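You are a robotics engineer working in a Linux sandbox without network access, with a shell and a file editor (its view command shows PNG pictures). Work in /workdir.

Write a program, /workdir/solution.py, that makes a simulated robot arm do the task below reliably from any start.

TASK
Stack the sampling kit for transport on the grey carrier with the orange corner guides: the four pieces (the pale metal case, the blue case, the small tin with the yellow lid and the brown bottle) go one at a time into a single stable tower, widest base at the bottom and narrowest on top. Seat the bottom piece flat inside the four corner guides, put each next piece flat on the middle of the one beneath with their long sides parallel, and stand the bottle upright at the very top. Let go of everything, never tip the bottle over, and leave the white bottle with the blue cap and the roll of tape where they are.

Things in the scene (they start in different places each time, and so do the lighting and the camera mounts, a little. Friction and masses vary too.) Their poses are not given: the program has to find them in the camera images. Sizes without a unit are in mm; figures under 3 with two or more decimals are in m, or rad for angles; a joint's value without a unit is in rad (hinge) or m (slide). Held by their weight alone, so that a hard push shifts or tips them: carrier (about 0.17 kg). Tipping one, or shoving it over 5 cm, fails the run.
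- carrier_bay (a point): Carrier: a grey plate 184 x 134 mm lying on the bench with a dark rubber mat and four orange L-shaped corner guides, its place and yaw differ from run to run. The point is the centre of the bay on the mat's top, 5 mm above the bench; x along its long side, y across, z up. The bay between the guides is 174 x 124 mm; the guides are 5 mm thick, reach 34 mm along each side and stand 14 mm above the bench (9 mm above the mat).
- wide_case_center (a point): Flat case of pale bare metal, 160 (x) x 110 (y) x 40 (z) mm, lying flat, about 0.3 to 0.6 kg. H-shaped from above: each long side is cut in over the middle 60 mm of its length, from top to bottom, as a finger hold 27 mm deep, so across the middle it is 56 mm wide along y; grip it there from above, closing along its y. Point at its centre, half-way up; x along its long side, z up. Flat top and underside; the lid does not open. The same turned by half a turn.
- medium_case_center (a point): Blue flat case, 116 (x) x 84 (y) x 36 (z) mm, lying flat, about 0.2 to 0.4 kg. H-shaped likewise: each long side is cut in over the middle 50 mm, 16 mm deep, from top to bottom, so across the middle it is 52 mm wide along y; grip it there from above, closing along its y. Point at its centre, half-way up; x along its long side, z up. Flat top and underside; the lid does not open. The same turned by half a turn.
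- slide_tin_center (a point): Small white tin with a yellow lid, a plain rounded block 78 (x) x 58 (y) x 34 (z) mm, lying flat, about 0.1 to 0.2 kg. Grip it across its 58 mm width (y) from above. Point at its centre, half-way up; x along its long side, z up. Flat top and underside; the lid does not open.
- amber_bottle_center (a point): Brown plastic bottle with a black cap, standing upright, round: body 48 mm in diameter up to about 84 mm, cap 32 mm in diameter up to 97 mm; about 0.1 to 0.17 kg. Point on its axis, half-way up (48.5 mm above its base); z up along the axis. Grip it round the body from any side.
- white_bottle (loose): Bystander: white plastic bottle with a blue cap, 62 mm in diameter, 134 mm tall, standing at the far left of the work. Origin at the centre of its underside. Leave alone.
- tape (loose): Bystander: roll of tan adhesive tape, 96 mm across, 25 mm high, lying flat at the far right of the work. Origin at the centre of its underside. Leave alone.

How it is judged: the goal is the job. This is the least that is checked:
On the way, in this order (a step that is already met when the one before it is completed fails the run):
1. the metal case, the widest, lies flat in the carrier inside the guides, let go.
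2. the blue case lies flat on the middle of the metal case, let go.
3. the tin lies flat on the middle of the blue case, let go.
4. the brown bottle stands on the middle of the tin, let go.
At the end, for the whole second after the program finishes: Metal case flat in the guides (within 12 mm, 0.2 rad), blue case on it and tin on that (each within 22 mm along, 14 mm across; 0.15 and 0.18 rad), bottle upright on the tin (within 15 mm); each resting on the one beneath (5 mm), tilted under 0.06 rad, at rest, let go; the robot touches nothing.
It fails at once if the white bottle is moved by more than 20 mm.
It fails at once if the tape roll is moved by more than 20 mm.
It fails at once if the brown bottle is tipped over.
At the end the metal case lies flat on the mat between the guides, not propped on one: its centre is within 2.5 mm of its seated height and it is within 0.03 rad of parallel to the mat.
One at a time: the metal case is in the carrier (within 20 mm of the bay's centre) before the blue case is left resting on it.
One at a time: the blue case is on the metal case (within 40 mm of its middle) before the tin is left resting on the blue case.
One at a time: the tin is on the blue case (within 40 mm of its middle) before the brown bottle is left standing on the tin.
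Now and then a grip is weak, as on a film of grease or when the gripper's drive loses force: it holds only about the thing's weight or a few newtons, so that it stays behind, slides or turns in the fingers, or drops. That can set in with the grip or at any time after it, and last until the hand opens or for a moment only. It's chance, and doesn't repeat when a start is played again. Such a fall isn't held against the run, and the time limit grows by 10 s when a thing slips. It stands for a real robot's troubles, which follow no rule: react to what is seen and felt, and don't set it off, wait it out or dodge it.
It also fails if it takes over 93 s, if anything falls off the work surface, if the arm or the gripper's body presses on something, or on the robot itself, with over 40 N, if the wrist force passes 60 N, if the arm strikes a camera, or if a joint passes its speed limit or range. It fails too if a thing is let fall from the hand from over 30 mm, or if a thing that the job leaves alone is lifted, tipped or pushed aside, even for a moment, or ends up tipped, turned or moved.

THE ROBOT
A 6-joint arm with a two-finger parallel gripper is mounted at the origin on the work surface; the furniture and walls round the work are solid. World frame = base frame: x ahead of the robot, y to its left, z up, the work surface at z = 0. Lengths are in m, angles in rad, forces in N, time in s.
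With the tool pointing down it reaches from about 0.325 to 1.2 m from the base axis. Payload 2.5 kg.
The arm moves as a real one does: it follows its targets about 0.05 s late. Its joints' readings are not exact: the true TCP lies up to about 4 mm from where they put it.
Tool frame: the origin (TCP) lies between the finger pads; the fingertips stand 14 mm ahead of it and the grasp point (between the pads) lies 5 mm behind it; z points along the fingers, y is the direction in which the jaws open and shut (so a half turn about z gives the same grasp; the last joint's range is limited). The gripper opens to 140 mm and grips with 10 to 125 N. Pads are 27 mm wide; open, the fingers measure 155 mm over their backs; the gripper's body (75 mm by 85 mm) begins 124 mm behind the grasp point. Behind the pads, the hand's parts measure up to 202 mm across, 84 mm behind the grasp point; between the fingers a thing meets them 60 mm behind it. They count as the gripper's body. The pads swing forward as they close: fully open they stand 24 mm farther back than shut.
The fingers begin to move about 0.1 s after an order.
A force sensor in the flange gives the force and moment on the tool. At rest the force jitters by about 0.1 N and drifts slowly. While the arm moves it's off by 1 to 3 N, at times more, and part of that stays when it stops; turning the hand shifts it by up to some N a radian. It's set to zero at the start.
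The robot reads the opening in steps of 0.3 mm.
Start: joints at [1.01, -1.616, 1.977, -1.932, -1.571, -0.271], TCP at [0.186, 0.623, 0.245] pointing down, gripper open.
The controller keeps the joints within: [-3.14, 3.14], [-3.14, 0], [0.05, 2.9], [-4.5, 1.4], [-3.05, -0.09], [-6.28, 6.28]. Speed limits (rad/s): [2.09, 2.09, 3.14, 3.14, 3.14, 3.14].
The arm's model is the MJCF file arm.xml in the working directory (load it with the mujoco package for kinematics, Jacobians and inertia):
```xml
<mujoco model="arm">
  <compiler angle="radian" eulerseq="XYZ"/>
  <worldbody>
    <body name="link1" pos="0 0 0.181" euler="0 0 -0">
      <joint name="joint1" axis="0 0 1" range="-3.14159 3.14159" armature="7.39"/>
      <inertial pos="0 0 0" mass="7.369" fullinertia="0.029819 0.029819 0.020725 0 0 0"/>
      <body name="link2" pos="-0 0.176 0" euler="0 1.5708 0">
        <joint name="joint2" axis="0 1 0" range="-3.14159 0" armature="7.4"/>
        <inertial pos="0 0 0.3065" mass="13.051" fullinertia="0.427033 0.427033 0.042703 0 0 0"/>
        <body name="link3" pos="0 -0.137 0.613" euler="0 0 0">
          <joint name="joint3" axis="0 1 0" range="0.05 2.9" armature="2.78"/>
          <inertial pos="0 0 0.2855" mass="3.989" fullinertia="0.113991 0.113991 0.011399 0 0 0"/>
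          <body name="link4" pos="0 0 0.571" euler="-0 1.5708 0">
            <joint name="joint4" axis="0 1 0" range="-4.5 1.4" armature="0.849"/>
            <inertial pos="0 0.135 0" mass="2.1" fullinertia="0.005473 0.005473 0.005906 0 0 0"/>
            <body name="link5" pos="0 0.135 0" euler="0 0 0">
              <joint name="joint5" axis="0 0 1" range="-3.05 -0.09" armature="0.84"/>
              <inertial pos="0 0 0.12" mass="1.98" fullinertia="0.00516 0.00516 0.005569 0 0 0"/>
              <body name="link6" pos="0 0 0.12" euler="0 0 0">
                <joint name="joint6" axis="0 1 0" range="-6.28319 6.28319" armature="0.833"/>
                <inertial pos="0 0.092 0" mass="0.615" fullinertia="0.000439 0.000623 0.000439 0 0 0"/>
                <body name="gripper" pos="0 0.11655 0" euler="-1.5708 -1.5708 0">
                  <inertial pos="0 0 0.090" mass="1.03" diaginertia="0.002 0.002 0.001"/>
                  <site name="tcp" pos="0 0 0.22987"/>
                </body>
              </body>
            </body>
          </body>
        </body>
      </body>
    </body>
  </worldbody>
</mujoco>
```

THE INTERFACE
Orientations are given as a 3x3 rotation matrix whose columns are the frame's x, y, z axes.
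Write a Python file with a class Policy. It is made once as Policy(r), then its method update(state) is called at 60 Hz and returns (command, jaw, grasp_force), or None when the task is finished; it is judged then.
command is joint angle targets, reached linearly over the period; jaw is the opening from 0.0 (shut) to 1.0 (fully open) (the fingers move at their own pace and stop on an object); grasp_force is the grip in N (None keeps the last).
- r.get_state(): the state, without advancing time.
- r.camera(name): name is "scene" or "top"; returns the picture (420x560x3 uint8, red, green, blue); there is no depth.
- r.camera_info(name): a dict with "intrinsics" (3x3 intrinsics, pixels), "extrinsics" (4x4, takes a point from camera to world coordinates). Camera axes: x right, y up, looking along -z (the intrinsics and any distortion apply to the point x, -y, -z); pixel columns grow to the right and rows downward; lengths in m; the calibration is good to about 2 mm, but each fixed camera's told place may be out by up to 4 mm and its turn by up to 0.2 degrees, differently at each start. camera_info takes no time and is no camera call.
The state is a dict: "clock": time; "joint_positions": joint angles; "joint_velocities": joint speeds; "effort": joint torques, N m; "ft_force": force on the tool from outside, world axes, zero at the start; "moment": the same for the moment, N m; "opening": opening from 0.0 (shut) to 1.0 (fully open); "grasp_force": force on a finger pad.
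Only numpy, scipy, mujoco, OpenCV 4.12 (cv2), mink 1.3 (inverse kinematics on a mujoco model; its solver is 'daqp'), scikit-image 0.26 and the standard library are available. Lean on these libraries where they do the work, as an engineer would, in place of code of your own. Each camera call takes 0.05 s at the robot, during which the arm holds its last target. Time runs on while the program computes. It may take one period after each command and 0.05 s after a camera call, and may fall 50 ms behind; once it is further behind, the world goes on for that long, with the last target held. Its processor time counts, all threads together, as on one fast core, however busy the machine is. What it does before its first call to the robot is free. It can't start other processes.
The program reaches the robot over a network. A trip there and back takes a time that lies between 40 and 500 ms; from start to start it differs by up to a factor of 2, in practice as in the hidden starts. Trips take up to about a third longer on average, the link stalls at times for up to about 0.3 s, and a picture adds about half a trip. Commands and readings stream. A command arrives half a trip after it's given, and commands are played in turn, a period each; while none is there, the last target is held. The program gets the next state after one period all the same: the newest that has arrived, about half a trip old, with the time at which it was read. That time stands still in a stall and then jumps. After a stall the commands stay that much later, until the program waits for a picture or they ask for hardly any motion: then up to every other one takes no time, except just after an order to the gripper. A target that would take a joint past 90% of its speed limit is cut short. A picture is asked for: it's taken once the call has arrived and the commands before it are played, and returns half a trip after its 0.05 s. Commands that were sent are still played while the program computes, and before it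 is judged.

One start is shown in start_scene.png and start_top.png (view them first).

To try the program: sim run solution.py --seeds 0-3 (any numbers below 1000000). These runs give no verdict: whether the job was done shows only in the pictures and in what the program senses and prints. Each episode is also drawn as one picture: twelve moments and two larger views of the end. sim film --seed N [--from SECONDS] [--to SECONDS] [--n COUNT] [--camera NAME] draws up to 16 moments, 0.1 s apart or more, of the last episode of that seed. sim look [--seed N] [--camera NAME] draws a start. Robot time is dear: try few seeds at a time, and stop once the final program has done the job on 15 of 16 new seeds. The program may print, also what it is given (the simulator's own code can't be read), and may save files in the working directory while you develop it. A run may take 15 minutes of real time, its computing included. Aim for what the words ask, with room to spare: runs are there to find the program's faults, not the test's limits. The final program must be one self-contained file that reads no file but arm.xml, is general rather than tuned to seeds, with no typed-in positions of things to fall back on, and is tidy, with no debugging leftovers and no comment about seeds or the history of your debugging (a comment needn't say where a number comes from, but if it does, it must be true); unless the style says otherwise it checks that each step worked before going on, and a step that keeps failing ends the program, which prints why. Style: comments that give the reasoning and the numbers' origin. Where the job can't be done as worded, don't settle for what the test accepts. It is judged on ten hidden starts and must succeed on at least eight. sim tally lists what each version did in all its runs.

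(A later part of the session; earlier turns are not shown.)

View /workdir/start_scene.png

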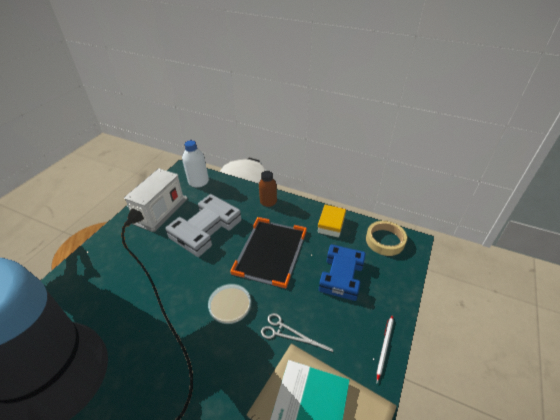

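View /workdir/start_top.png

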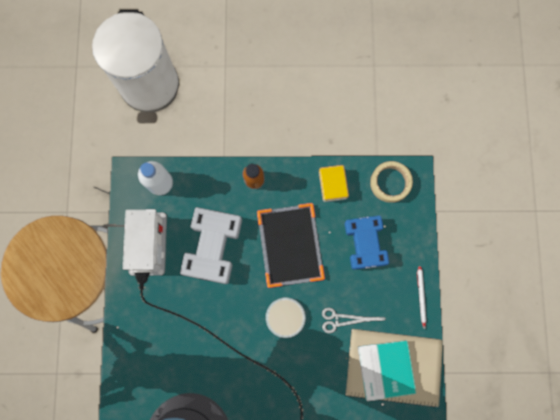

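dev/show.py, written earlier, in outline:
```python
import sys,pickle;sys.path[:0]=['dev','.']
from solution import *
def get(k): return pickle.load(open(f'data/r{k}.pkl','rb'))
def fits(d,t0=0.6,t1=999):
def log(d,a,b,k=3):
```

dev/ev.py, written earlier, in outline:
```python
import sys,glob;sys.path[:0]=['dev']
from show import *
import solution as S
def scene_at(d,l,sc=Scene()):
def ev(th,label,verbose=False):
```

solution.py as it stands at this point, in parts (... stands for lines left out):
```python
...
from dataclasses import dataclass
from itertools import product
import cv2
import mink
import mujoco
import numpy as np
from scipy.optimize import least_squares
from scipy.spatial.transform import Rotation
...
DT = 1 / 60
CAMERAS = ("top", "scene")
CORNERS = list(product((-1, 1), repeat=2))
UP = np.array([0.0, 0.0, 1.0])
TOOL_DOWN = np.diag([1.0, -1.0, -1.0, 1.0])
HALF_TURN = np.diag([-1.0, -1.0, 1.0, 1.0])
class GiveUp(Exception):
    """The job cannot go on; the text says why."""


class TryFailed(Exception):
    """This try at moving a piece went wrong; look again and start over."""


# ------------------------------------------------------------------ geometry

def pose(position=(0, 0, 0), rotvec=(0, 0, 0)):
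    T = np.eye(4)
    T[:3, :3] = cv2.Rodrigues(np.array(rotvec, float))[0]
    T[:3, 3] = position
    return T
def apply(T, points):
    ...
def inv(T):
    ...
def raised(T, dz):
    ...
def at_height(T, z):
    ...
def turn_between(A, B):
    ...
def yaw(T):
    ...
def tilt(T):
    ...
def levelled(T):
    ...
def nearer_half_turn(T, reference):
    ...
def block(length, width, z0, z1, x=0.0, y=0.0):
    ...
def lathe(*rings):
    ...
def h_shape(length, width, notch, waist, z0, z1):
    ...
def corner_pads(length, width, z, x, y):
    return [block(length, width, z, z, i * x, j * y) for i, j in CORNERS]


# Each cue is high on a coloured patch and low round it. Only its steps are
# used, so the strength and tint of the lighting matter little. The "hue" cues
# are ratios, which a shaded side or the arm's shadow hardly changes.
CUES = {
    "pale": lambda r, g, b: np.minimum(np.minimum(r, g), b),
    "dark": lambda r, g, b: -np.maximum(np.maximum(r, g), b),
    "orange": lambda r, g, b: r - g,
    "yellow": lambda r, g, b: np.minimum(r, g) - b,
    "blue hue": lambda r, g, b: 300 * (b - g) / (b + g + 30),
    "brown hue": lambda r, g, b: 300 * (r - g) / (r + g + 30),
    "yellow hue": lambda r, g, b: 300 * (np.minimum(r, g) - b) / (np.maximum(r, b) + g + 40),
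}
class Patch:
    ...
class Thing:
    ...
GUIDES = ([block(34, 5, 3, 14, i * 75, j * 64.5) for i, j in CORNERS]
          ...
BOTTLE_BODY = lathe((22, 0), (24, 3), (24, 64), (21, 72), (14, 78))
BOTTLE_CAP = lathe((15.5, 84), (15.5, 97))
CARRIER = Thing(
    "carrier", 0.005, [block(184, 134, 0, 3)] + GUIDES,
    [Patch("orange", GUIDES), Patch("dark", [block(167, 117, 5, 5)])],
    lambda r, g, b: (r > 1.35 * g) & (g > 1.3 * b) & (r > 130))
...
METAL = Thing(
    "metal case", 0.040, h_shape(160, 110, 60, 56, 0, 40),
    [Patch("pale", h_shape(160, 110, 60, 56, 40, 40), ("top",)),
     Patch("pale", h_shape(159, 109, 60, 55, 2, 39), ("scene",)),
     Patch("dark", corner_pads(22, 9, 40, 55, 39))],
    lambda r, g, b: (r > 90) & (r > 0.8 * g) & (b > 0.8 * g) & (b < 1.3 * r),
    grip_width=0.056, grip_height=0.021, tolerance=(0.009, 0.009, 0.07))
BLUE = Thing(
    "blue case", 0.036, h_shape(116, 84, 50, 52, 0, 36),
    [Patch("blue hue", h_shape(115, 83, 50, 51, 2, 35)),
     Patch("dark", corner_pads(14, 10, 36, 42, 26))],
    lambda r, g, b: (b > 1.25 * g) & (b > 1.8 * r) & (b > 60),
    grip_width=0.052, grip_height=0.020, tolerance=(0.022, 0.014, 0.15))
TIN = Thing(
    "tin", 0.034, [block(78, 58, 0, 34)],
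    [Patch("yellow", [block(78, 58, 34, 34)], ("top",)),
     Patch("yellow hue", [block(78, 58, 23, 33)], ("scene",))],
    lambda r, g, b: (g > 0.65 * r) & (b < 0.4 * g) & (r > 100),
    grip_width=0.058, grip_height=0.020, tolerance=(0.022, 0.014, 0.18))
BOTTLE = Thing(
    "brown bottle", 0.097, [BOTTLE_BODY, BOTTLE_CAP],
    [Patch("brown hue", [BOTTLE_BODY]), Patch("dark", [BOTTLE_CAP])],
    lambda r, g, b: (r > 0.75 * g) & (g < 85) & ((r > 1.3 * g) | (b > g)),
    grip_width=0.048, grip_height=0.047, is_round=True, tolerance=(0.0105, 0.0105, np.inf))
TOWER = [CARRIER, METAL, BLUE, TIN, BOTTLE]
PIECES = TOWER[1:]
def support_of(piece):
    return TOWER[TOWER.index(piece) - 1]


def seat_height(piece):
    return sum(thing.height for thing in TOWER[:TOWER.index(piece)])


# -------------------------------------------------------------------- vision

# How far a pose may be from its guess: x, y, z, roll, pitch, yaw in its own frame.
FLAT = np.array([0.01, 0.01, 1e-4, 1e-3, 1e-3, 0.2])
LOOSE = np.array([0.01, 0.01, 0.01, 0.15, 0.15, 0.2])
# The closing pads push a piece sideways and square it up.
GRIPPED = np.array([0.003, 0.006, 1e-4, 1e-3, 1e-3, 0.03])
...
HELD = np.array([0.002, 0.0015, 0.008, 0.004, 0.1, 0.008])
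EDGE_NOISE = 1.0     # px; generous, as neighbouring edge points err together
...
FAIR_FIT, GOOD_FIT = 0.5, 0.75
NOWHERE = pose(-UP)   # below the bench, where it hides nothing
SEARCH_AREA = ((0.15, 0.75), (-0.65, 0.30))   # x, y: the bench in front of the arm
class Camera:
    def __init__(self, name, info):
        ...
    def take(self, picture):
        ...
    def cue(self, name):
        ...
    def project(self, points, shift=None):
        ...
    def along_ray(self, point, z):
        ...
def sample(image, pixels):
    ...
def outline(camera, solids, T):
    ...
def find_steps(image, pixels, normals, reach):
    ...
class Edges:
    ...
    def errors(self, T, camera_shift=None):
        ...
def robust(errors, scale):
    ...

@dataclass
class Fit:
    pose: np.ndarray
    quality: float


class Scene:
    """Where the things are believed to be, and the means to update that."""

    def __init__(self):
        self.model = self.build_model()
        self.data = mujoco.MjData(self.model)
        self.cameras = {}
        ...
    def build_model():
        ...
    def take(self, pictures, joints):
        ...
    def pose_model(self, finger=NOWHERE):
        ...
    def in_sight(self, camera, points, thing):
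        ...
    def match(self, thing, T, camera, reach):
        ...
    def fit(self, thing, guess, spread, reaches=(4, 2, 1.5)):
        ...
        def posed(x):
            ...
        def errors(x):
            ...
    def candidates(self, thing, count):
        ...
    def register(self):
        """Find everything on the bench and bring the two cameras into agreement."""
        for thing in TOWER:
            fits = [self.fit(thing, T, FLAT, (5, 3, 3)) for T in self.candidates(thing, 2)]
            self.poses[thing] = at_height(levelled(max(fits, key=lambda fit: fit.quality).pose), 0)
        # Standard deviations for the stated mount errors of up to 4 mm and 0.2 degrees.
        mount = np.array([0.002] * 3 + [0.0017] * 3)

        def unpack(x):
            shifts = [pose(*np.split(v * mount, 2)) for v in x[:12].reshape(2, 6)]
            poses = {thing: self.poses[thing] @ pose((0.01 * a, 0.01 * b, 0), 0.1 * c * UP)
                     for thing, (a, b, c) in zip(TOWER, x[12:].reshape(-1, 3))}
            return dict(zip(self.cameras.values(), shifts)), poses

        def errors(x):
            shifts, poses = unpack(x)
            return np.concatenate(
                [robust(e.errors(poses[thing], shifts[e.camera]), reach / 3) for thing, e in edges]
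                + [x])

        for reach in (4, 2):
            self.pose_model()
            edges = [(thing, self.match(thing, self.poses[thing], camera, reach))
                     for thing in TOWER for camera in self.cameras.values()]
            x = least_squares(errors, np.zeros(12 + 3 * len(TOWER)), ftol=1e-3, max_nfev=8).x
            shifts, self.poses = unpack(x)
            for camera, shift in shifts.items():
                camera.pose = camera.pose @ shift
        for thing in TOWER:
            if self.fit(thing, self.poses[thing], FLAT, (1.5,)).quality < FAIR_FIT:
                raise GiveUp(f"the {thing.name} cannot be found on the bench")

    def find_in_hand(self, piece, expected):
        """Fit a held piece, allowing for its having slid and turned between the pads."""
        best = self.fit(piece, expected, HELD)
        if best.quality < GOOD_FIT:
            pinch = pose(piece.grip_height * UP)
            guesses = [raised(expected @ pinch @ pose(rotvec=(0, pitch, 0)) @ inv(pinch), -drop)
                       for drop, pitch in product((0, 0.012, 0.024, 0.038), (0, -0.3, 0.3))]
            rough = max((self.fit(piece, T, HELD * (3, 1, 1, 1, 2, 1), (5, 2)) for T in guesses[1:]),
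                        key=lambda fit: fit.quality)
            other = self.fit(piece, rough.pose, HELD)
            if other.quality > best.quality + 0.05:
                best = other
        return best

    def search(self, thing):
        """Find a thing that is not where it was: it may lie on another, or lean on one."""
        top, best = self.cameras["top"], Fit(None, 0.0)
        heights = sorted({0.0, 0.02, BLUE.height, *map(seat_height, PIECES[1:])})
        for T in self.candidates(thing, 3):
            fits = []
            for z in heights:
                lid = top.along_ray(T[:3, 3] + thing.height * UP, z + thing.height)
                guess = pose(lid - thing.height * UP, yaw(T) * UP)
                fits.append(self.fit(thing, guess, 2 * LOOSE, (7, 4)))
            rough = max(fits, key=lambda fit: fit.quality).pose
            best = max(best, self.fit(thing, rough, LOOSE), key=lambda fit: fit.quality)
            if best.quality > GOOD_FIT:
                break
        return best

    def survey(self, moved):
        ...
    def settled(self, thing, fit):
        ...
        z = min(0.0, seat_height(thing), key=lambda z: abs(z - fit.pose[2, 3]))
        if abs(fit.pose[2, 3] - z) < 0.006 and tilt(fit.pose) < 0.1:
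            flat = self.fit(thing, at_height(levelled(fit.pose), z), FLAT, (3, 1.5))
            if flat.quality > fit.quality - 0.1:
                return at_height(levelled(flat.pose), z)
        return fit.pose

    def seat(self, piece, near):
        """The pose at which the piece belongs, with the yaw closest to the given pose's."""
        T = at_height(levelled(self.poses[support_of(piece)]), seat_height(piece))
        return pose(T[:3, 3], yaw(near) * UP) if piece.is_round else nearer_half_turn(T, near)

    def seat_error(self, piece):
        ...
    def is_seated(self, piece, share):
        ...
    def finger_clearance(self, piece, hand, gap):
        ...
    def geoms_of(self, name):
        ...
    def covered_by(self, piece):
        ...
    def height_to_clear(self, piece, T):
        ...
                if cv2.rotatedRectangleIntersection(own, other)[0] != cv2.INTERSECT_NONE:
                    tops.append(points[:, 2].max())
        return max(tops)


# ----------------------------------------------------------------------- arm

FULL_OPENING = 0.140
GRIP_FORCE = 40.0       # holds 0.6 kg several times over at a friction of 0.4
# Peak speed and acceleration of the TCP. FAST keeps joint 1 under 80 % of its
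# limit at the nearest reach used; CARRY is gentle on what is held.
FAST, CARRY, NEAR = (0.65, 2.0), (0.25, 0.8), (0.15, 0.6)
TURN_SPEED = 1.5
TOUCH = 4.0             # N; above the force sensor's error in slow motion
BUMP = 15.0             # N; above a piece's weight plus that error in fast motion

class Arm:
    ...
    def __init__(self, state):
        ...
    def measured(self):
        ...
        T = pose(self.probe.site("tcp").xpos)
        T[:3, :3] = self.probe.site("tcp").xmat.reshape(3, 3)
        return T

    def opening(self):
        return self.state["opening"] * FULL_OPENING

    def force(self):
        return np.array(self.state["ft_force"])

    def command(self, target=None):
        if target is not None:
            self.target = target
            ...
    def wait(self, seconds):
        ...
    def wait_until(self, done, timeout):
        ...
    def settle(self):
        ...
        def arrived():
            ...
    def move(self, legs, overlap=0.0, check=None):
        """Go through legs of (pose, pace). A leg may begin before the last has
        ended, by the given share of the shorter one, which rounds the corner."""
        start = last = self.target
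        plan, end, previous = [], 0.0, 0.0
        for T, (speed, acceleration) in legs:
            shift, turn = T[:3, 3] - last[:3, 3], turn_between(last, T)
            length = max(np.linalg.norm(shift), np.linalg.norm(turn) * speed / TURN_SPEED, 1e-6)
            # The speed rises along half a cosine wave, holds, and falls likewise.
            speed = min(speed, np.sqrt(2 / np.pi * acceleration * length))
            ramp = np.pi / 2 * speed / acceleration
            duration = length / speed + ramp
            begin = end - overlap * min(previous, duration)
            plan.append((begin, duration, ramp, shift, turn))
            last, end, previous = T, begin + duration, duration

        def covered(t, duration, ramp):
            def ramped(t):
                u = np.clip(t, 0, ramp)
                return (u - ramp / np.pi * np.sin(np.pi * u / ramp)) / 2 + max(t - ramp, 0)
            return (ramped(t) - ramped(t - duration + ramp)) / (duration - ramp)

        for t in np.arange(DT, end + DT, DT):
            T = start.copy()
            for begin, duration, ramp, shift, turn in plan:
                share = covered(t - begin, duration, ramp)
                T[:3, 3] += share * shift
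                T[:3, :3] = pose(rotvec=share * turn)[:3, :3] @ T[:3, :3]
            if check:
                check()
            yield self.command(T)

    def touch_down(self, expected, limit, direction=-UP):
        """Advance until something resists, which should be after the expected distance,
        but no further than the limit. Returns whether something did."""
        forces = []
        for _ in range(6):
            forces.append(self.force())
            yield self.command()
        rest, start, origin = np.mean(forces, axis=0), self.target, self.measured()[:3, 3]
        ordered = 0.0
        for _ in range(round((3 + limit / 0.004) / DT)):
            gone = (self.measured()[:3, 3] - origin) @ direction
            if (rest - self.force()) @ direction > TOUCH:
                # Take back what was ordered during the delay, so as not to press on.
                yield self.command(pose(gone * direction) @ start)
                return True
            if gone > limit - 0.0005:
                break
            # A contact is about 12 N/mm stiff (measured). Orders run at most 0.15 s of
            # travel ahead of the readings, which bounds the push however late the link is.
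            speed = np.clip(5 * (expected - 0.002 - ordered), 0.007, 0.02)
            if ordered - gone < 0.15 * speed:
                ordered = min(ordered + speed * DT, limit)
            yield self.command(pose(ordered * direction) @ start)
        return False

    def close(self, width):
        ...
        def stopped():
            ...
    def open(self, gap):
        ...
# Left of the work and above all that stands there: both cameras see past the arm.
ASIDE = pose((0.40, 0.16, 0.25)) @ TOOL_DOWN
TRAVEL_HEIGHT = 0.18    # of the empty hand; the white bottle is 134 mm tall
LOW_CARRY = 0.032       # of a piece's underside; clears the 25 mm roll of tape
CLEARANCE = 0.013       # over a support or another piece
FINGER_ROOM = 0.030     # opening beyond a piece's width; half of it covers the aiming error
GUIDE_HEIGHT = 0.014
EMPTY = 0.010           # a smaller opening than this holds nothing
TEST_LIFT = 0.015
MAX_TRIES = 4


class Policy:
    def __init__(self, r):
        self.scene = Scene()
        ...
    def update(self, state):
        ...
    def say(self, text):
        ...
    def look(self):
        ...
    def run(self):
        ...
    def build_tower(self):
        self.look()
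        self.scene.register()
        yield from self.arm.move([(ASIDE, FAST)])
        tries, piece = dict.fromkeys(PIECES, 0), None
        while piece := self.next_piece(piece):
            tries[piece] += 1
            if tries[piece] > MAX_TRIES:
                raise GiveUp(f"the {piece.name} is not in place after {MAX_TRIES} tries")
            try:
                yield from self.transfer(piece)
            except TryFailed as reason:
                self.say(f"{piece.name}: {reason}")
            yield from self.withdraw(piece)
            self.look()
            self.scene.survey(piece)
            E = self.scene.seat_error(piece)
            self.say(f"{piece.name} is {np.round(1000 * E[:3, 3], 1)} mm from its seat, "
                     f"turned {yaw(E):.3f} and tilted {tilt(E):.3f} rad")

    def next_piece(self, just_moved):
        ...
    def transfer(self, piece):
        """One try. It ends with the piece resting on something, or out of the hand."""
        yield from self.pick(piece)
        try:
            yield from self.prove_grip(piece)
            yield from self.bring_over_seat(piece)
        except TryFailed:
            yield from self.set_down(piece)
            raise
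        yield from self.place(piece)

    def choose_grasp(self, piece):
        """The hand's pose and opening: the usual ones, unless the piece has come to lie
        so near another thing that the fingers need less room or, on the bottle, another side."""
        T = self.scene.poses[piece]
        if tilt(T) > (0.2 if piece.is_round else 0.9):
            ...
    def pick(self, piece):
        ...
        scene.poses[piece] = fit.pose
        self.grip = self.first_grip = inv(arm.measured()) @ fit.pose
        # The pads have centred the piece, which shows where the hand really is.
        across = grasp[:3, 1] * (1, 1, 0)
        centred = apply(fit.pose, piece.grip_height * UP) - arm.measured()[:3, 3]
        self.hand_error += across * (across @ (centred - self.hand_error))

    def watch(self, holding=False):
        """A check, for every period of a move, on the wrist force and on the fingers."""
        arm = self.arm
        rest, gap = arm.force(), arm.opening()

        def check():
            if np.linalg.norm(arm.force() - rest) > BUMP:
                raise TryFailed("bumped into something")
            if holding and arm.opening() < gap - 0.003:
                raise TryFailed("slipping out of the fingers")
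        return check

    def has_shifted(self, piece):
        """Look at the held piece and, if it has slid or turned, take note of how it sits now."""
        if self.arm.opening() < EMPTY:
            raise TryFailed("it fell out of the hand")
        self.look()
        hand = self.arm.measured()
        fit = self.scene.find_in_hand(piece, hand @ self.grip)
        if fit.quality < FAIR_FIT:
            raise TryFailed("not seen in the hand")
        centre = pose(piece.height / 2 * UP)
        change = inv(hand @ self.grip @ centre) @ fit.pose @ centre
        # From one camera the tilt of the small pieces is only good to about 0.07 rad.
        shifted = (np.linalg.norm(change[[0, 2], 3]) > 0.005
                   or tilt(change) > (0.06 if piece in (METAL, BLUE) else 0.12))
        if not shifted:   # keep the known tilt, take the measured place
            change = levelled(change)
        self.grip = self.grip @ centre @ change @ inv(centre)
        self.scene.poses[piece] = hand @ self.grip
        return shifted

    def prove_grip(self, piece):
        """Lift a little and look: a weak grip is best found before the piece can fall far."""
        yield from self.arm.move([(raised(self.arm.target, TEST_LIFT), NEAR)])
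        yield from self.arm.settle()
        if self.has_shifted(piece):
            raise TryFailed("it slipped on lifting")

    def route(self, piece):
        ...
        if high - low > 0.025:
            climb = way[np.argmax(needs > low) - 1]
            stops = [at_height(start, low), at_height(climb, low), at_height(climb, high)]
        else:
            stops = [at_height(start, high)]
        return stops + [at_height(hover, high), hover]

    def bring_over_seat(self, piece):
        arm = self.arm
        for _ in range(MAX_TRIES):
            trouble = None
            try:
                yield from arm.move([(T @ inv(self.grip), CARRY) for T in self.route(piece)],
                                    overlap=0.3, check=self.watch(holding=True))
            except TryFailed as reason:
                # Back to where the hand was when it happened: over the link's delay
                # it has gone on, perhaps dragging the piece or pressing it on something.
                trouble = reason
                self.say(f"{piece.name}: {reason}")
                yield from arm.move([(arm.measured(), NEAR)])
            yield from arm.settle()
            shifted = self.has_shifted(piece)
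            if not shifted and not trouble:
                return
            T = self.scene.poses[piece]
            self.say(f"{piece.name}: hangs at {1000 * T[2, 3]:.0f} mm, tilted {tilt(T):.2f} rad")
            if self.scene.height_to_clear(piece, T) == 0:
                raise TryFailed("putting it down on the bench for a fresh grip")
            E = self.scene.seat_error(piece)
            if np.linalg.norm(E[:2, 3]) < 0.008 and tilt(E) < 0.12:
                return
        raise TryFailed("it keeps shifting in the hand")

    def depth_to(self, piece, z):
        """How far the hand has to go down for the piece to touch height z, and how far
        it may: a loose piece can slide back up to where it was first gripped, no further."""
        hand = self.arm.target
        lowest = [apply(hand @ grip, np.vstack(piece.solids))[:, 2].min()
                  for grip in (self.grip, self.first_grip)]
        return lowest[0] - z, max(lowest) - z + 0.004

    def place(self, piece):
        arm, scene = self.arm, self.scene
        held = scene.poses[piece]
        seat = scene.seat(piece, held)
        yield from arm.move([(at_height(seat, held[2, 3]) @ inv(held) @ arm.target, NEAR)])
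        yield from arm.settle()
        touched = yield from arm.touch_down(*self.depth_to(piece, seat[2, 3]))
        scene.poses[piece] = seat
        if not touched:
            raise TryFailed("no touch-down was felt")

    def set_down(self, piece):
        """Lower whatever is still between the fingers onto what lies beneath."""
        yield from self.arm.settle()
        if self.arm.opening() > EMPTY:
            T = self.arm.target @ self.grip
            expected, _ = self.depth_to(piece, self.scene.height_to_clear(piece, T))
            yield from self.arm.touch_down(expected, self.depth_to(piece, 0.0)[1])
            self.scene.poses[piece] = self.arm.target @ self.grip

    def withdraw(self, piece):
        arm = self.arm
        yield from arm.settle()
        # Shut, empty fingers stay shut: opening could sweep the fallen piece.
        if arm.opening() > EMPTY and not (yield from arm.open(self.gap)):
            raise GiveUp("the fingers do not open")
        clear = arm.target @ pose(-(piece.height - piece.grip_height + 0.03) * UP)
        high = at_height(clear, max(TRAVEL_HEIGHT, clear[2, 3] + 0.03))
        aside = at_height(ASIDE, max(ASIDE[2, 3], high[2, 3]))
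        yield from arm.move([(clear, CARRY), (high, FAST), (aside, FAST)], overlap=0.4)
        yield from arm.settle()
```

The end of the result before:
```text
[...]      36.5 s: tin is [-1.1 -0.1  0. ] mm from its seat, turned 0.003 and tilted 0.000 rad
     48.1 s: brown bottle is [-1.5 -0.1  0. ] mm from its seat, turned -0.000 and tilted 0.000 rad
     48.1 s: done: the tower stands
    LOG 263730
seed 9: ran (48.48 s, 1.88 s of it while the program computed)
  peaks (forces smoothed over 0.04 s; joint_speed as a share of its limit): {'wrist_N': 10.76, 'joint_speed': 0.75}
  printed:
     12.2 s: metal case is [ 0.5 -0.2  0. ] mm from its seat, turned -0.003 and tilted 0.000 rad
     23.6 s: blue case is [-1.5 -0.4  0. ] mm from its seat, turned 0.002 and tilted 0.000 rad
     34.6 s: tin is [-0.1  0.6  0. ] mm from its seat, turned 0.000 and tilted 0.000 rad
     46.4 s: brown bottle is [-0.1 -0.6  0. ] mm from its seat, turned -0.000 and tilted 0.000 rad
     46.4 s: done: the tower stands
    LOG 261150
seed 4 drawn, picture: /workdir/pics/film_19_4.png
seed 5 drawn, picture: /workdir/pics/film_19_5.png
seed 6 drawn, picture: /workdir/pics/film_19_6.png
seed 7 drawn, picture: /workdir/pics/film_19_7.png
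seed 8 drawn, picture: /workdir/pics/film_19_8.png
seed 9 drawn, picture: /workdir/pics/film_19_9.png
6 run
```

```bash
cd /workdir; python -c "
import sys;sys.path[:0]=['dev']
from show import *
sys.argv.append('-a')
d=get(291024);fits(d,22,33);log(d,25.5,30,8);log(d,35,37,4);pics(d,[9,10,11,12],R=32,k=6)
"
```

View /tmp/a.png

```text
look 8 22.6 hand [400.1 160.3 250.3]
    blue case [436.5 -41.   44.6] d [-0.1  0.3 -0.4] [ 0.006 -0.005 -0.003] tilt 0.007 q 0.88
    blue case [436.2 -41.3  45. ] d [-0.2 -0.3 -0. ] [ 0.    -0.     0.002] tilt 0.000 q 0.87
    carrier [436.3 -41.6   0.7] d [0.1 0.  0.7] [-0.008  0.002  0.   ] tilt 0.009 q 0.85
    carrier [436.4 -41.6   0. ] d [-0.1 -0.1  0. ] [-0.  0. -0.] tilt 0.000 q 0.87
    metal case [436.5 -41.3   5.4] d [-0.1  0.1  0.4] [0.009 0.008 0.001] tilt 0.012 q 0.78
    metal case [436.8 -41.5   5. ] d [ 0.4 -0.2  0. ] [ 0.     0.    -0.003] tilt 0.000 q 0.78
    tin [ 593.9 -332.2    0.2] d [-0.7 -0.8  0.2] [-0.027  0.02  -0.005] tilt 0.034 q 0.99
    tin [ 594.4 -331.2   -0. ] d [ 0.7  0.8 -0. ] [-0.     0.     0.004] tilt 0.000 q 0.97
    brown bottle [ 593.6 -117.4   -0.9] d [ 0.3  0.5 -0.9] [ 0.005 -0.    -0.   ] tilt 0.005 q 0.90
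    brown bottle [ 593.3 -117.8   -0. ] d [-0.3 -0.5 -0. ] [ 0.  0. -0.] tilt 0.000 q 0.90
look 9 25.9 hand [ 595.  -329.6   20.3]
    tin [ 594.6 -330.5   -0. ] d [ 0.3  0.7 -0. ] [-0.     0.     0.004] tilt 0.000 q 1.00
look 10 26.6 hand [ 594.9 -329.5   35.2]
    tin [ 593.2 -331.     0.7] d [ -1.3  -0.4 -14.2] [-0.     0.024  0.   ] tilt 0.024 q 1.00
look 11 32.1 hand [399.9 160.3 250.1]
    tin [ 607.7 -328.7  -12.6] d [14.6 -0.7  5.9] [-0.011 -0.363  0.017] tilt 0.339 q 0.84
    carrier [436.2 -41.6   0.7] d [0.1 0.1 0.7] [-0.008  0.002  0.001] tilt 0.009 q 0.85
    carrier [436.4 -41.6   0. ] d [-0.1 -0.1  0. ] [-0.     0.    -0.001] tilt 0.000 q 0.86
    metal case [436.5 -41.2   5.5] d [-0.3  0.3  0.5] [0.011 0.007 0.003] tilt 0.013 q 0.77
    metal case [436.8 -41.5   5. ] d [ 0.3 -0.3  0. ] [ 0.     0.    -0.003] tilt 0.000 q 0.77
    blue case [436.5 -41.1  44.6] d [ 0.2  0.3 -0.4] [ 0.006 -0.005 -0.001] tilt 0.008 q 0.86
    blue case [436.2 -41.3  45. ] d [-0.2 -0.3 -0. ] [ 0.    -0.     0.002] tilt 0.000 q 0.86
    brown bottle [ 593.7 -117.4   -1. ] d [ 0.4  0.5 -1. ] [ 0.005 -0.    -0.   ] tilt 0.005 q 0.89
    brown bottle [ 593.3 -117.8   -0. ] d [-0.4 -0.5 -0. ] [ 0.  0. -0.] tilt 0.000 q 0.89
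25.51 [ 594.7 -329.4   20. ] lag [-0. -0.  0.] F [-0.   4.5  0.1] M [ 0.14  0.02 -0.03] [79.4  0.  65.3]
25.65 [ 594.7 -329.4   20. ] lag [-0.  0. -0.] F [0.1 4.3 0.2] M [ 0.15  0.02 -0.03] [67.8  0.  54.7]
25.78 [ 594.8 -329.4   20.1] lag [-0.1  0.1 -0.1] F [-5.2  7.9 22.8] M [ 1.53  1.69 -0.03] [57.5 16.1  0. ]
25.92 [ 595.  -329.6   20.3] lag [-0.2  0.3 -0.3] F [-0.1  4.8  5.2] M [ 0.23  0.14 -0.02] [56.3 40.5  0. ]
26.27 [ 594.8 -329.4   20.1] lag [-0.1  0.1  2. ] F [ 1.   4.6 -0. ] M [ 0.07 -0.11 -0.03] [57.8  5.   0. ]
26.40 [ 594.5 -329.2   23.1] lag [ 0.2 -0.1  8.1] F [-0.8  4.3 -2.1] M [ 0.06 -0.01 -0.04] [57.8  4.7  0. ]
26.54 [ 594.7 -329.3   32.7] lag [-0.  -0.   2.3] F [0.1 4.9 0.2] M [ 0.29  0.02 -0.04] [57.8  3.7  0. ]
26.91 [ 594.8 -329.5   35.1] lag [-0.1  0.1 -0.1] F [0.  5.  0.4] M [-0.01 -0.05 -0.04] [57.8  5.1  0. ]
27.03 [ 594.8 -329.5   35.1] lag [-0.1  0.1 -0.7] F [-0.   5.1  0.5] M [-0.01 -0.04 -0.04] [57.8  5.1  0. ]
27.18 [ 594.8 -329.5   34.3] lag [-0.1  0.1 -0.8] F [0.5 5.4 1. ] M [-0.02 -0.03 -0.04] [57.8  5.2  0. ]
27.31 [ 594.8 -329.5   33.4] lag [-0.1  0.1 -0.8] F [0.7 5.  1.2] M [-0.03 -0.03 -0.03] [57.8  5.3  0. ]
27.44 [ 594.8 -329.5   32.4] lag [-0.1  0.1 -0.8] F [0.5 4.8 1.3] M [-0.03 -0.03 -0.03] [57.8  5.4  0. ]
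27.57 [ 594.8 -329.4   31.5] lag [-0.1  0.1 -0.8] F [0.5 4.4 1.4] M [-0.03 -0.03 -0.03] [57.8  5.5  0. ]
27.71 [ 594.8 -329.4   30.6] lag [-0.1  0.1 -0.8] F [1.1 4.1 1. ] M [-0.01 -0.04 -0.03] [57.8  5.7  0. ]
27.84 [ 594.8 -329.5   29.6] lag [-0.1  0.1 -0.8] F [0.5 4.1 1.4] M [-0.01 -0.04 -0.02] [57.8  5.6  0. ]
27.98 [ 594.8 -329.4   28.7] lag [-0.1  0.1 -0.8] F [0.1 4.3 0.8] M [-0.02 -0.02 -0.03] [57.8  5.1  0. ]
28.11 [ 594.8 -329.4   27.8] lag [-0.1  0.1 -0.8] F [0.1 4.3 0.5] M [-0.01 -0.01 -0.04] [57.8  5.1  0. ]
28.24 [ 594.8 -329.4   26.8] lag [-0.1  0.1 -0.8] F [0.4 3.9 0.3] M [-0.   -0.02 -0.03] [57.8  5.1  0. ]
28.38 [ 594.8 -329.4   25.9] lag [-0.1  0.1 -0.8] F [0.7 3.6 0.9] M [-0.01 -0.03 -0.03] [57.8  5.1  0. ]
28.51 [ 594.8 -329.5   25. ] lag [-0.1  0.1 -0.8] F [0.6 3.5 0.7] M [-0.02 -0.03 -0.03] [57.8  5.1  0. ]
28.64 [ 594.8 -329.4   24. ] lag [-0.1  0.1 -0.8] F [0.  3.8 1.6] M [ 0.01 -0.01 -0.03] [57.8  5.1  0. ]
28.77 [ 594.8 -329.4   23.1] lag [-0.1  0.1 -0.8] F [0.4 4.4 0.7] M [ 0.03 -0.02 -0.03] [57.8  5.1  0. ]
28.90 [ 594.8 -329.4   22.2] lag [-0.1  0.1 -0.9] F [0.2 4.3 0.8] M [ 0.02 -0.   -0.03] [57.8  5.1  0. ]
29.03 [ 594.8 -329.4   21.3] lag [-0.1  0.1 -0.9] F [0.4 5.2 1.1] M [ 0.06 -0.02 -0.04] [57.8  5.1  0. ]
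29.18 [ 594.8 -329.4   20.3] lag [-0.1  0.1 -0.8] F [0.6 5.4 0.9] M [ 0.07 -0.02 -0.04] [57.8  5.1  0. ]
29.30 [ 594.8 -329.4   19.4] lag [-0.   0.1 -0.9] F [0.5 4.1 0.5] M [ 0.05 -0.02 -0.03] [57.8  5.1  0. ]
29.44 [ 594.8 -329.4   18.4] lag [-0.1  0.1 -0.8] F [0.5 5.4 0.5] M [ 0.07 -0.01 -0.05] [57.8  5.1  0. ]
29.57 [ 594.8 -329.4   17.5] lag [-0.1  0.1 -0.8] F [-0.3  4.   0.3] M [ 0.06  0.   -0.03] [57.8  5.1  0. ]
29.71 [ 594.8 -329.4   16.6] lag [-0.   0.1 -0.2] F [ 0.3  4.1 -0. ] M [ 0.01 -0.03 -0.04] [57.8  5.1 88. ]
29.84 [ 594.7 -329.4   16.4] lag [-0.  0. -0.] F [-0.2  4.3 -0.4] M [ 0.16  0.02 -0.04] [62.  0. 88.]
29.97 [ 594.7 -329.4   16.4] lag [0.  0.  0.2] F [-0.2  4.4 -0.5] M [ 0.14  0.01 -0.03] [87.6  0.  88. ]
35.02 [ 592.  -330.5   34. ] lag [ 0.7  0.1 -2. ] F [-0.1  5.  -0.6] M [0.05 0.8  0.01] [87.9  0.  88. ]
35.08 [ 592.4 -330.5   32.7] lag [ 0.7  0.1 -2. ] F [-0.3  4.4 -0.8] M [0.03 0.8  0.01] [87.9  0.  88. ]
35.15 [ 592.8 -330.4   31.5] lag [ 0.7  0.1 -2. ] F [-1.1  4.8 -0.5] M [0.03 0.82 0.  ] [87.9  0.  88. ]
35.22 [ 593.3 -330.3   30.2] lag [ 0.7  0.1 -2. ] F [-0.3  4.6 -0.8] M [0.03 0.8  0.01] [87.9  0.  88. ]
35.28 [ 593.7 -330.2   29. ] lag [ 0.7  0.1 -2. ] F [-0.2  4.2 -0.7] M [0.01 0.8  0.01] [87.9  0.  88. ]
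35.35 [ 594.1 -330.1   27.7] lag [ 0.7  0.1 -2. ] F [-0.3  4.2 -1.9] M [0.03 0.79 0.02] [87.9  0.  88. ]
35.42 [ 594.6 -330.1   26.5] lag [ 0.7  0.1 -2. ] F [-0.8  4.6 -1.5] M [0.02 0.8  0.02] [87.9  0.  88. ]
35.48 [ 595.  -330.    25.2] lag [ 0.7  0.1 -2. ] F [-1.   5.1 -1.2] M [0.05 0.82 0.01] [87.9  0.  88. ]
35.55 [ 595.5 -329.9   23.9] lag [ 0.7  0.1 -2. ] F [-1.4  4.8 -1. ] M [ 0.03  0.84 -0.  ] [87.9  0.  88. ]
35.61 [ 595.8 -329.9   22.8] lag [ 0.7  0.1 -2.1] F [-0.2  4.4 -1.3] M [0.02 0.81 0.01] [87.9  0.  88. ]
35.68 [ 596.3 -329.8   21.4] lag [ 0.7  0.1 -2. ] F [ 0.1  5.4 -1.4] M [0.03 0.81 0.01] [87.9  0.  88. ]
35.75 [ 596.8 -329.7   20.2] lag [ 0.7  0.1 -2. ] F [-0.3  5.4 -0.7] M [0.05 0.8  0.01] [87.9  0.  88. ]
35.82 [ 597.2 -329.6   18.9] lag [ 0.7  0.1 -2. ] F [-0.1  4.9 -0.9] M [0.05 0.81 0.01] [87.9  0.  88. ]
35.88 [ 597.6 -329.5   17.6] lag [ 0.7  0.1 -2. ] F [-0.6  4.7 -0.5] M [0.05 0.82 0.01] [87.9  0.  88. ]
35.95 [ 598.1 -329.5   16.4] lag [ 0.7  0.1 -2. ] F [-0.3  4.2 -0.6] M [0.04 0.81 0.01] [87.9  0.  88. ]
36.01 [ 598.5 -329.4   15.3] lag [ 0.7  0.1 -2.1] F [ 0.3  4.5 -0.8] M [0.05 0.79 0.02] [87.9  0.  88. ]
36.08 [ 599.  -329.3   13.9] lag [ 0.7  0.1 -2. ] F [ 0.   5.3 -0.8] M [0.05 0.79 0.01] [87.9  0.  88. ]
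36.15 [ 599.4 -329.3   12.6] lag [ 0.7  0.1 -2. ] F [ 0.1  4.8 -1.4] M [0.04 0.79 0.01] [87.9  0.  88. ]
36.21 [ 599.8 -329.2   11.5] lag [ 0.7  0.1 -2.1] F [ 0.4  5.2 -1.2] M [0.04 0.78 0.02] [87.9  0.  88. ]
36.28 [ 600.3 -329.1   10.1] lag [ 0.7  0.1 -2. ] F [ 0.1  5.2 -0.3] M [0.05 0.8  0.01] [87.9  0.  88. ]
36.35 [ 600.7 -329.     8.9] lag [ 0.7  0.1 -2. ] F [-0.   5.2 -0.6] M [0.05 0.8  0.02] [87.9  0.  88. ]
36.42 [ 601.2 -329.1    7.8] lag [-0.3  0.1  0.5] F [-18.1   8.3  29.4] M [3.26 3.98 1.52] [87.9 15.1 88. ]
36.48 [ 601.  -329.3    8.2] lag [-0.1  0.3  0.1] F [-11.1   8.   13.6] M [1.98 3.16 1.01] [88.2  6.7 88. ]
36.55 [ 600.9 -329.1    8.5] lag [-0.1  0.1 -0. ] F [-2.8  5.2  1.7] M [0.33 1.4  0.2 ] [87.9  1.6 88. ]
36.62 [ 600.9 -329.1    8.5] lag [-0.7  0.   1.8] F [-2.8  4.8  2.2] M [0.26 1.3  0.17] [87.9  1.9 88. ]
36.67 [ 600.6 -329.1    8.9] lag [-2.1 -0.4  6.2] F [ 0.3  4.7 -2.1] M [0.04 0.77 0.01] [87.9  0.  88. ]
36.74 [ 599.6 -329.    11.4] lag [-3.8 -0.8 11.6] F [ 1.2  3.9 -3.3] M [0.03 0.78 0.02] [87.9  0.  88. ]
36.81 [ 597.5 -329.3   17.1] lag [-4.9 -1.1 15.2] F [-0.3  4.9 -2. ] M [0.03 0.8  0.02] [87.9  0.  88. ]
36.88 [ 594.2 -329.9   26.7] lag [-4.6 -1.  14.2] F [ 0.4  5.6 -3.1] M [0.05 0.8  0.02] [87.9  0.  88. ]
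36.95 [ 591.2 -330.6   36. ] lag [-3.6 -0.7 13.5] F [-0.1  4.7 -0.4] M [0.03 0.77 0.02] [87.9  0.  88. ]
```

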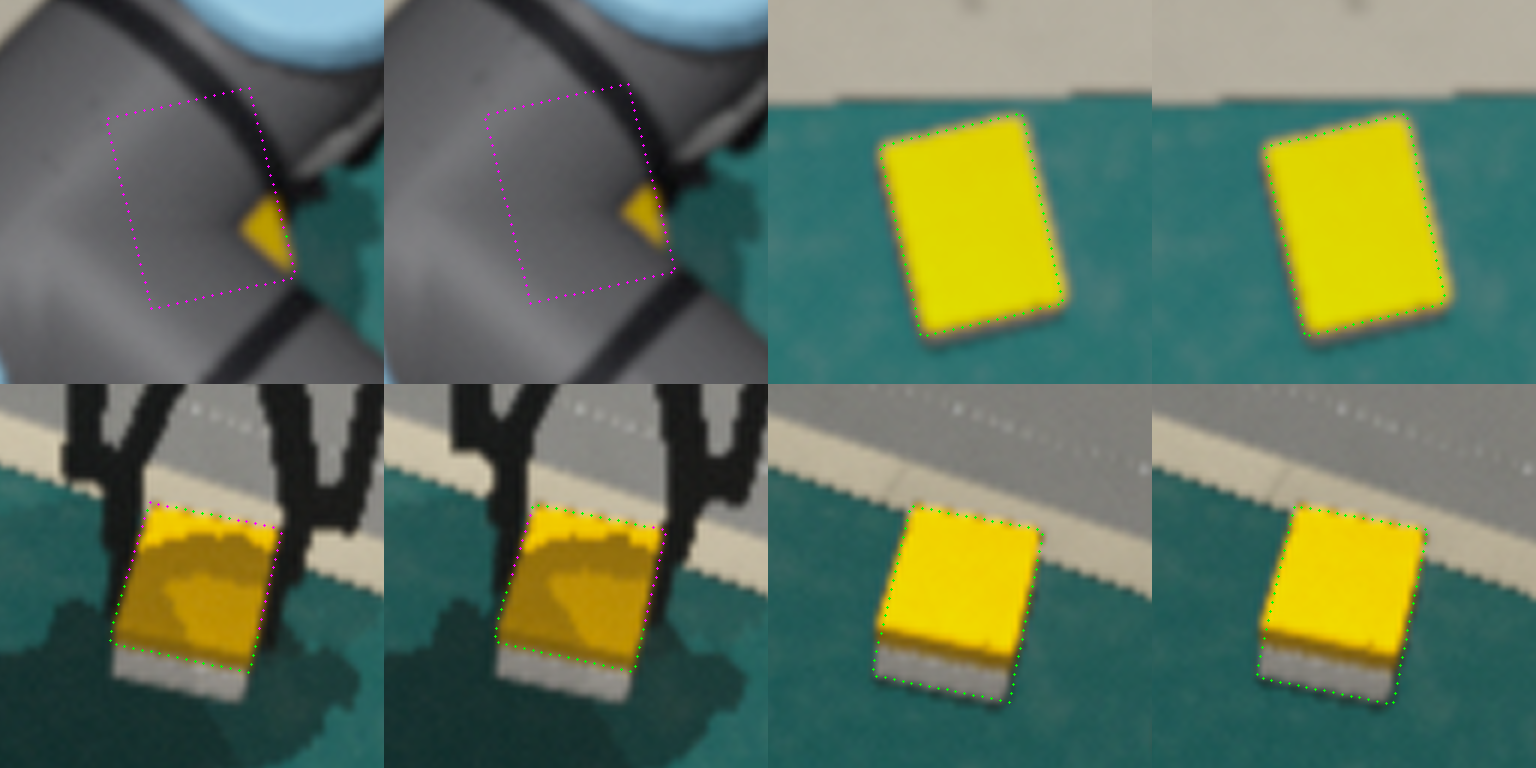

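```bash
cd /workdir; cat > dev/ed.py <<'E'
s=open('/workdir/solution.py').read()
def rep(a,b):
    global s
    assert s.count(a)==1,(s.count(a),a)
    s=s.replace(a,b)
def between(a,b,new):
    global s
    i=s.index(a); j=s.index(b,i) if b else len(s)
    s=s[:i]+new+s[j:]
def save(): open('/workdir/solution.py','w').write(s)
E
PYTHONPATH=dev python - <<'E'
from ed import *
rep('300 * (b - g) / (b + g + 30)','300 * np.maximum(b - g, 0) / (b + g + 30)')
rep('300 * (np.minimum(r, g) - b) / (np.maximum(r, b) + g + 40)','300 * np.maximum(np.minimum(r, g) - b, 0) / (r + g + 40)')
between("    def search(self, thing):","    def seat(self",'''    def fit_at_rest(self, thing, guess):
        """Fit a thing that nothing holds. A level pose on the bench or on its support is
        favoured: it is the likeliest, and more exact for having three unknowns fewer."""
        free = self.fit(thing, guess, LOOSE)
        fits = [free] if lowest(thing, free.pose) > -0.005 else [Fit(free.pose, 0.0)]
        z = min(0.0, seat_height(thing), key=lambda z: abs(z - free.pose[2, 3]))
        if abs(free.pose[2, 3] - z) < 0.008 and tilt(free.pose) < 0.15:
            flat = self.fit(thing, at_height(levelled(free.pose), z), FLAT, (3, 1.5))
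            fits.append(Fit(at_height(levelled(flat.pose), z), flat.quality + 0.08))
        return best_of(fits)

    def search(self, thing):
        """Find a thing that may be anywhere: on the bench, on another, or leaning on one."""
        top, best = self.cameras["top"], Fit(NOWHERE, 0.0)
        heights = sorted({0.0, 0.018, BLUE.height, *map(seat_height, PIECES[1:])})
        for T in self.candidates(thing, 3):
            fits = []
            for z in heights:
                lid = top.along_ray(T[:3, 3] + thing.height * UP, z + thing.height)
                guess = pose(lid - thing.height * UP, yaw(T) * UP)
                fits.append(self.fit(thing, guess, 2 * LOOSE, (7, 4)))
            fits.sort(key=lambda fit: -fit.quality)
            best = best_of([best] + [self.fit_at_rest(thing, fit.pose) for fit in fits[:3]])
            if best.quality > GOOD_FIT:
                break
        return best

    def survey(self, moved, mishap):
        """Update every pose, starting with the thing that was just moved."""
        for thing in sorted(TOWER, key=lambda thing: thing is not moved):
            fit = self.fit_at_rest(thing, self.poses[thing])
            if fit.quality < GOOD_FIT or (mishap and thing is moved):
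                fit = best_of([fit, self.search(thing)])
            if fit.quality < FAIR_FIT:
                raise GiveUp(f"the {thing.name} is nowhere to be seen the right way up")
            self.poses[thing] = fit.pose

''')
rep('''class Scene:''','''def best_of(fits):
    return max(fits, key=lambda fit: fit.quality)


class Scene:''')
rep('max(fits, key=lambda fit: fit.quality).pose), 0)','best_of(fits).pose), 0)')
rep('''rough = max((self.fit(piece, T, HELD * (3, 1, 1, 1, 2, 1), (5, 2)) for T in guesses[1:]),
                        key=lambda fit: fit.quality)''','''rough = best_of(self.fit(piece, T, HELD * (3, 1, 1, 1, 2, 1), (5, 2)) for T in guesses[1:])''')
rep('''# -------------------------------------------------------------------- vision''','''def lowest(thing, T):
    return apply(T, np.vstack(thing.solids))[:, 2].min()


# -------------------------------------------------------------------- vision''')
rep('''            try:
                yield from self.transfer(piece)
            except TryFailed as reason:
                self.say(f"{piece.name}: {reason}")
''','''            mishap = False
            try:
                yield from self.transfer(piece)
            except TryFailed as reason:
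                mishap = True
                self.say(f"{piece.name}: {reason}")
''')
rep("self.scene.survey(piece)","self.scene.survey(piece, mishap)")
rep('''    def force(self):''','''    def grip_is_weak(self):
        """A sound grip reads within a few percent of the ordered force."""
        return self.state["grasp_force"] < 0.8 * GRIP_FORCE

    def force(self):''')
between("    def watch(self","    def has_shifted",'''    def watch(self, held=None):
        """A check, for every period of a move, on the wrist force and on the fingers."""
        arm = self.arm
        rest, gap = arm.force(), arm.opening()

        def check():
            if np.linalg.norm(arm.force() - rest) > BUMP:
                raise Disturbed("bumped into something")
            if held and arm.opening() < gap - 0.004:
                raise Disturbed("slipping out of the fingers")
            # Over other things there is nowhere to put it down: the seat is the nearest safe place.
            if held and arm.grip_is_weak() and self.over_bench(held, arm.measured()):
                raise TryFailed("the grip has gone weak")
        return check

    def over_bench(self, piece, hand):
        return self.scene.height_to_clear(piece, hand @ self.grip) == 0

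''')
rep('''# ------------------------------------------------------------------ geometry''','''class Disturbed(TryFailed):
    """A move was broken off; the try may go on if the piece is still well held."""


# ------------------------------------------------------------------ geometry''')
rep('''        yield from self.arm.move([(raised(self.arm.target, TEST_LIFT), NEAR)])
''','''        if self.arm.grip_is_weak():
            raise TryFailed("the grip is weak")
        yield from self.arm.move([(raised(self.arm.target, TEST_LIFT), NEAR)])
''')
between("    def bring_over_seat","    def place(",'''    def bring_over_seat(self, piece):
        arm = self.arm
        for _ in range(MAX_TRIES):
            disturbed = False
            try:
                yield from arm.move([(T @ inv(self.grip), CARRY) for T in self.route(piece)],
                                    overlap=0.3, check=self.watch(piece))
            except Disturbed as reason:
                disturbed = True
                self.say(f"{piece.name}: {reason}")
            yield from arm.settle()
            if not self.has_shifted(piece) and not disturbed:
                return
            E = self.scene.seat_error(piece)
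            self.say(f"{piece.name} hangs {np.round(1000 * E[:3, 3])} mm from its seat, "
                     f"tilted {tilt(E):.2f} rad")
            if self.over_bench(piece, arm.target):
                raise TryFailed("putting it down on the bench for a fresh grip")
            if np.linalg.norm(E[:2, 3]) < 0.008 and tilt(E) < 0.12:
                return
        raise TryFailed("it keeps shifting in the hand")

    def depth_to(self, piece, z):
        """How far the hand has to go down for the piece to touch height z, and how far it
        may: a loose piece can slide back up to where it was first gripped, and the arm's
        height is uncertain by 4 mm."""
        now, first = (lowest(piece, self.arm.target @ grip) for grip in (self.grip, self.first_grip))
        return now - z, max(now, first) - z + 0.004

''')
between("    def set_down(","    def withdraw",'''    def set_down(self, piece):
        """Lower whatever is still between the fingers onto what lies beneath."""
        arm = self.arm
        if arm.opening() < EMPTY or self.depth_to(piece, 0.0)[0] < 0.002:
            return
        beneath = self.scene.height_to_clear(piece, arm.target @ self.grip)
        # Quickly at first, allowing for its having slid down the pads unseen.
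        quick = self.depth_to(piece, beneath)[0] - (0.0 if arm.grip_is_weak() else 0.025) - 0.01
        if quick > 0:
            yield from arm.move([(raised(arm.target, -quick), NEAR)], check=self.watch_for_drop)
        yield from arm.settle()
        yield from arm.touch_down(self.depth_to(piece, beneath)[0], self.depth_to(piece, 0.0)[1])

''')
rep('''        quick = self.depth_to(piece, beneath)[0] - (0.0 if arm.grip_is_weak() else 0.025) - 0.01
        if quick > 0:
            yield from arm.move([(raised(arm.target, -quick), NEAR)], check=self.watch_for_drop)
''','''        # Should it drop meanwhile, the fingers shut above it: stay above its top.
        quick = self.depth_to(piece, beneath)[0] - piece.height - 0.005
        if quick > 0:
            yield from arm.move([(raised(arm.target, -quick), CARRY)])
''')
rep('''        # Quickly at first, allowing for its having slid down the pads unseen.
        # Should it drop meanwhile, the fingers shut above it: stay above its top.
''','''        # Quickly at first, but only to where the fingertips would still be above it
        # if it dropped meanwhile and they shut.
''')
rep("self.depth_to(piece, beneath)[0] - piece.height - 0.005","self.depth_to(piece, beneath)[0] - (piece.height - piece.grip_height + 0.02)")
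rep('''            if gone > limit - 0.0005:
''','''            if gone > limit - 0.0005 or self.opening() < EMPTY:
''')
rep('''            if check:
                check()
            yield self.command(T)
''','''            try:
                if check:
                    check()
            except TryFailed:
                # Back to where the hand was when it happened: over the link's delay it
                # has gone on, perhaps dragging a piece or pressing on something.
                yield from self.move([(self.measured(), CARRY)])
                raise
            yield self.command(T)
''')
rep('''        ended, by the given share of the shorter one, which rounds the corner."""''','''        ended, by the given share of the shorter one, which rounds the corner. The
        check is called every period and breaks off the move by raising TryFailed."""''')
rep("EMPTY = 0.010           # a smaller opening than this holds nothing\n","")
rep("FULL_OPENING = 0.140\n","FULL_OPENING = 0.140\nEMPTY = 0.010           # a smaller opening than this holds nothing\n")
save()
E
cat > dev/e3.py <<'E'
from ev import *
import time
for th in PIECES: ev(th,th.name) if 0 else 0
for th in TOWER:
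    R=[]
    for d in RUNS:
        for i,l in enumerate(d['looks'][1:],1):
            if l['hand'][1,3]<0.1 or (len(sys.argv)<2 and np.random.rand()<.6): continue
            sc=scene_at(d,l)
            if th is not CARRIER and sc.covered_by(th): continue
            t=time.process_time();g=sc.search(th);t=time.process_time()-t
            f=sc.fit_at_rest(th,sc.poses[th]); e=np.linalg.norm(g.pose[:3,3]-f.pose[:3,3])
            if e>.002: print(th.name,i,'track',f.pose[:3,3],f.quality,'search',g.pose[:3,3],g.quality)
            R.append((f.quality,g.quality,t))
    print(th.name,len(R),np.min(R,0),np.max(R,0))
E
python dev/e3.py
```

```text
carrier 16 [0.816 0.812 0.826] [0.951 0.946 1.072]
metal case 3 [0.913 0.913 0.783] [1.044 1.042 1.98 ]
blue case 12 [0.815 0.815 0.641] [1.044 1.046 0.855]
tin 9 [0.984 0.996 0.469] [1.08  1.074 0.559]
brown bottle 16 track [ 0.432 -0.031  0.114] 0.6331360946745562 search [ 0.428 -0.034  0.115] 0.6483060109289617
brown bottle 16 track [ 0.437 -0.409  0.113] 0.6424870466321243 search [ 0.432 -0.409  0.115] 0.6465024630541871
brown bottle 21 [0.629 0.634 0.395] [0.994 1.006 1.594]
```

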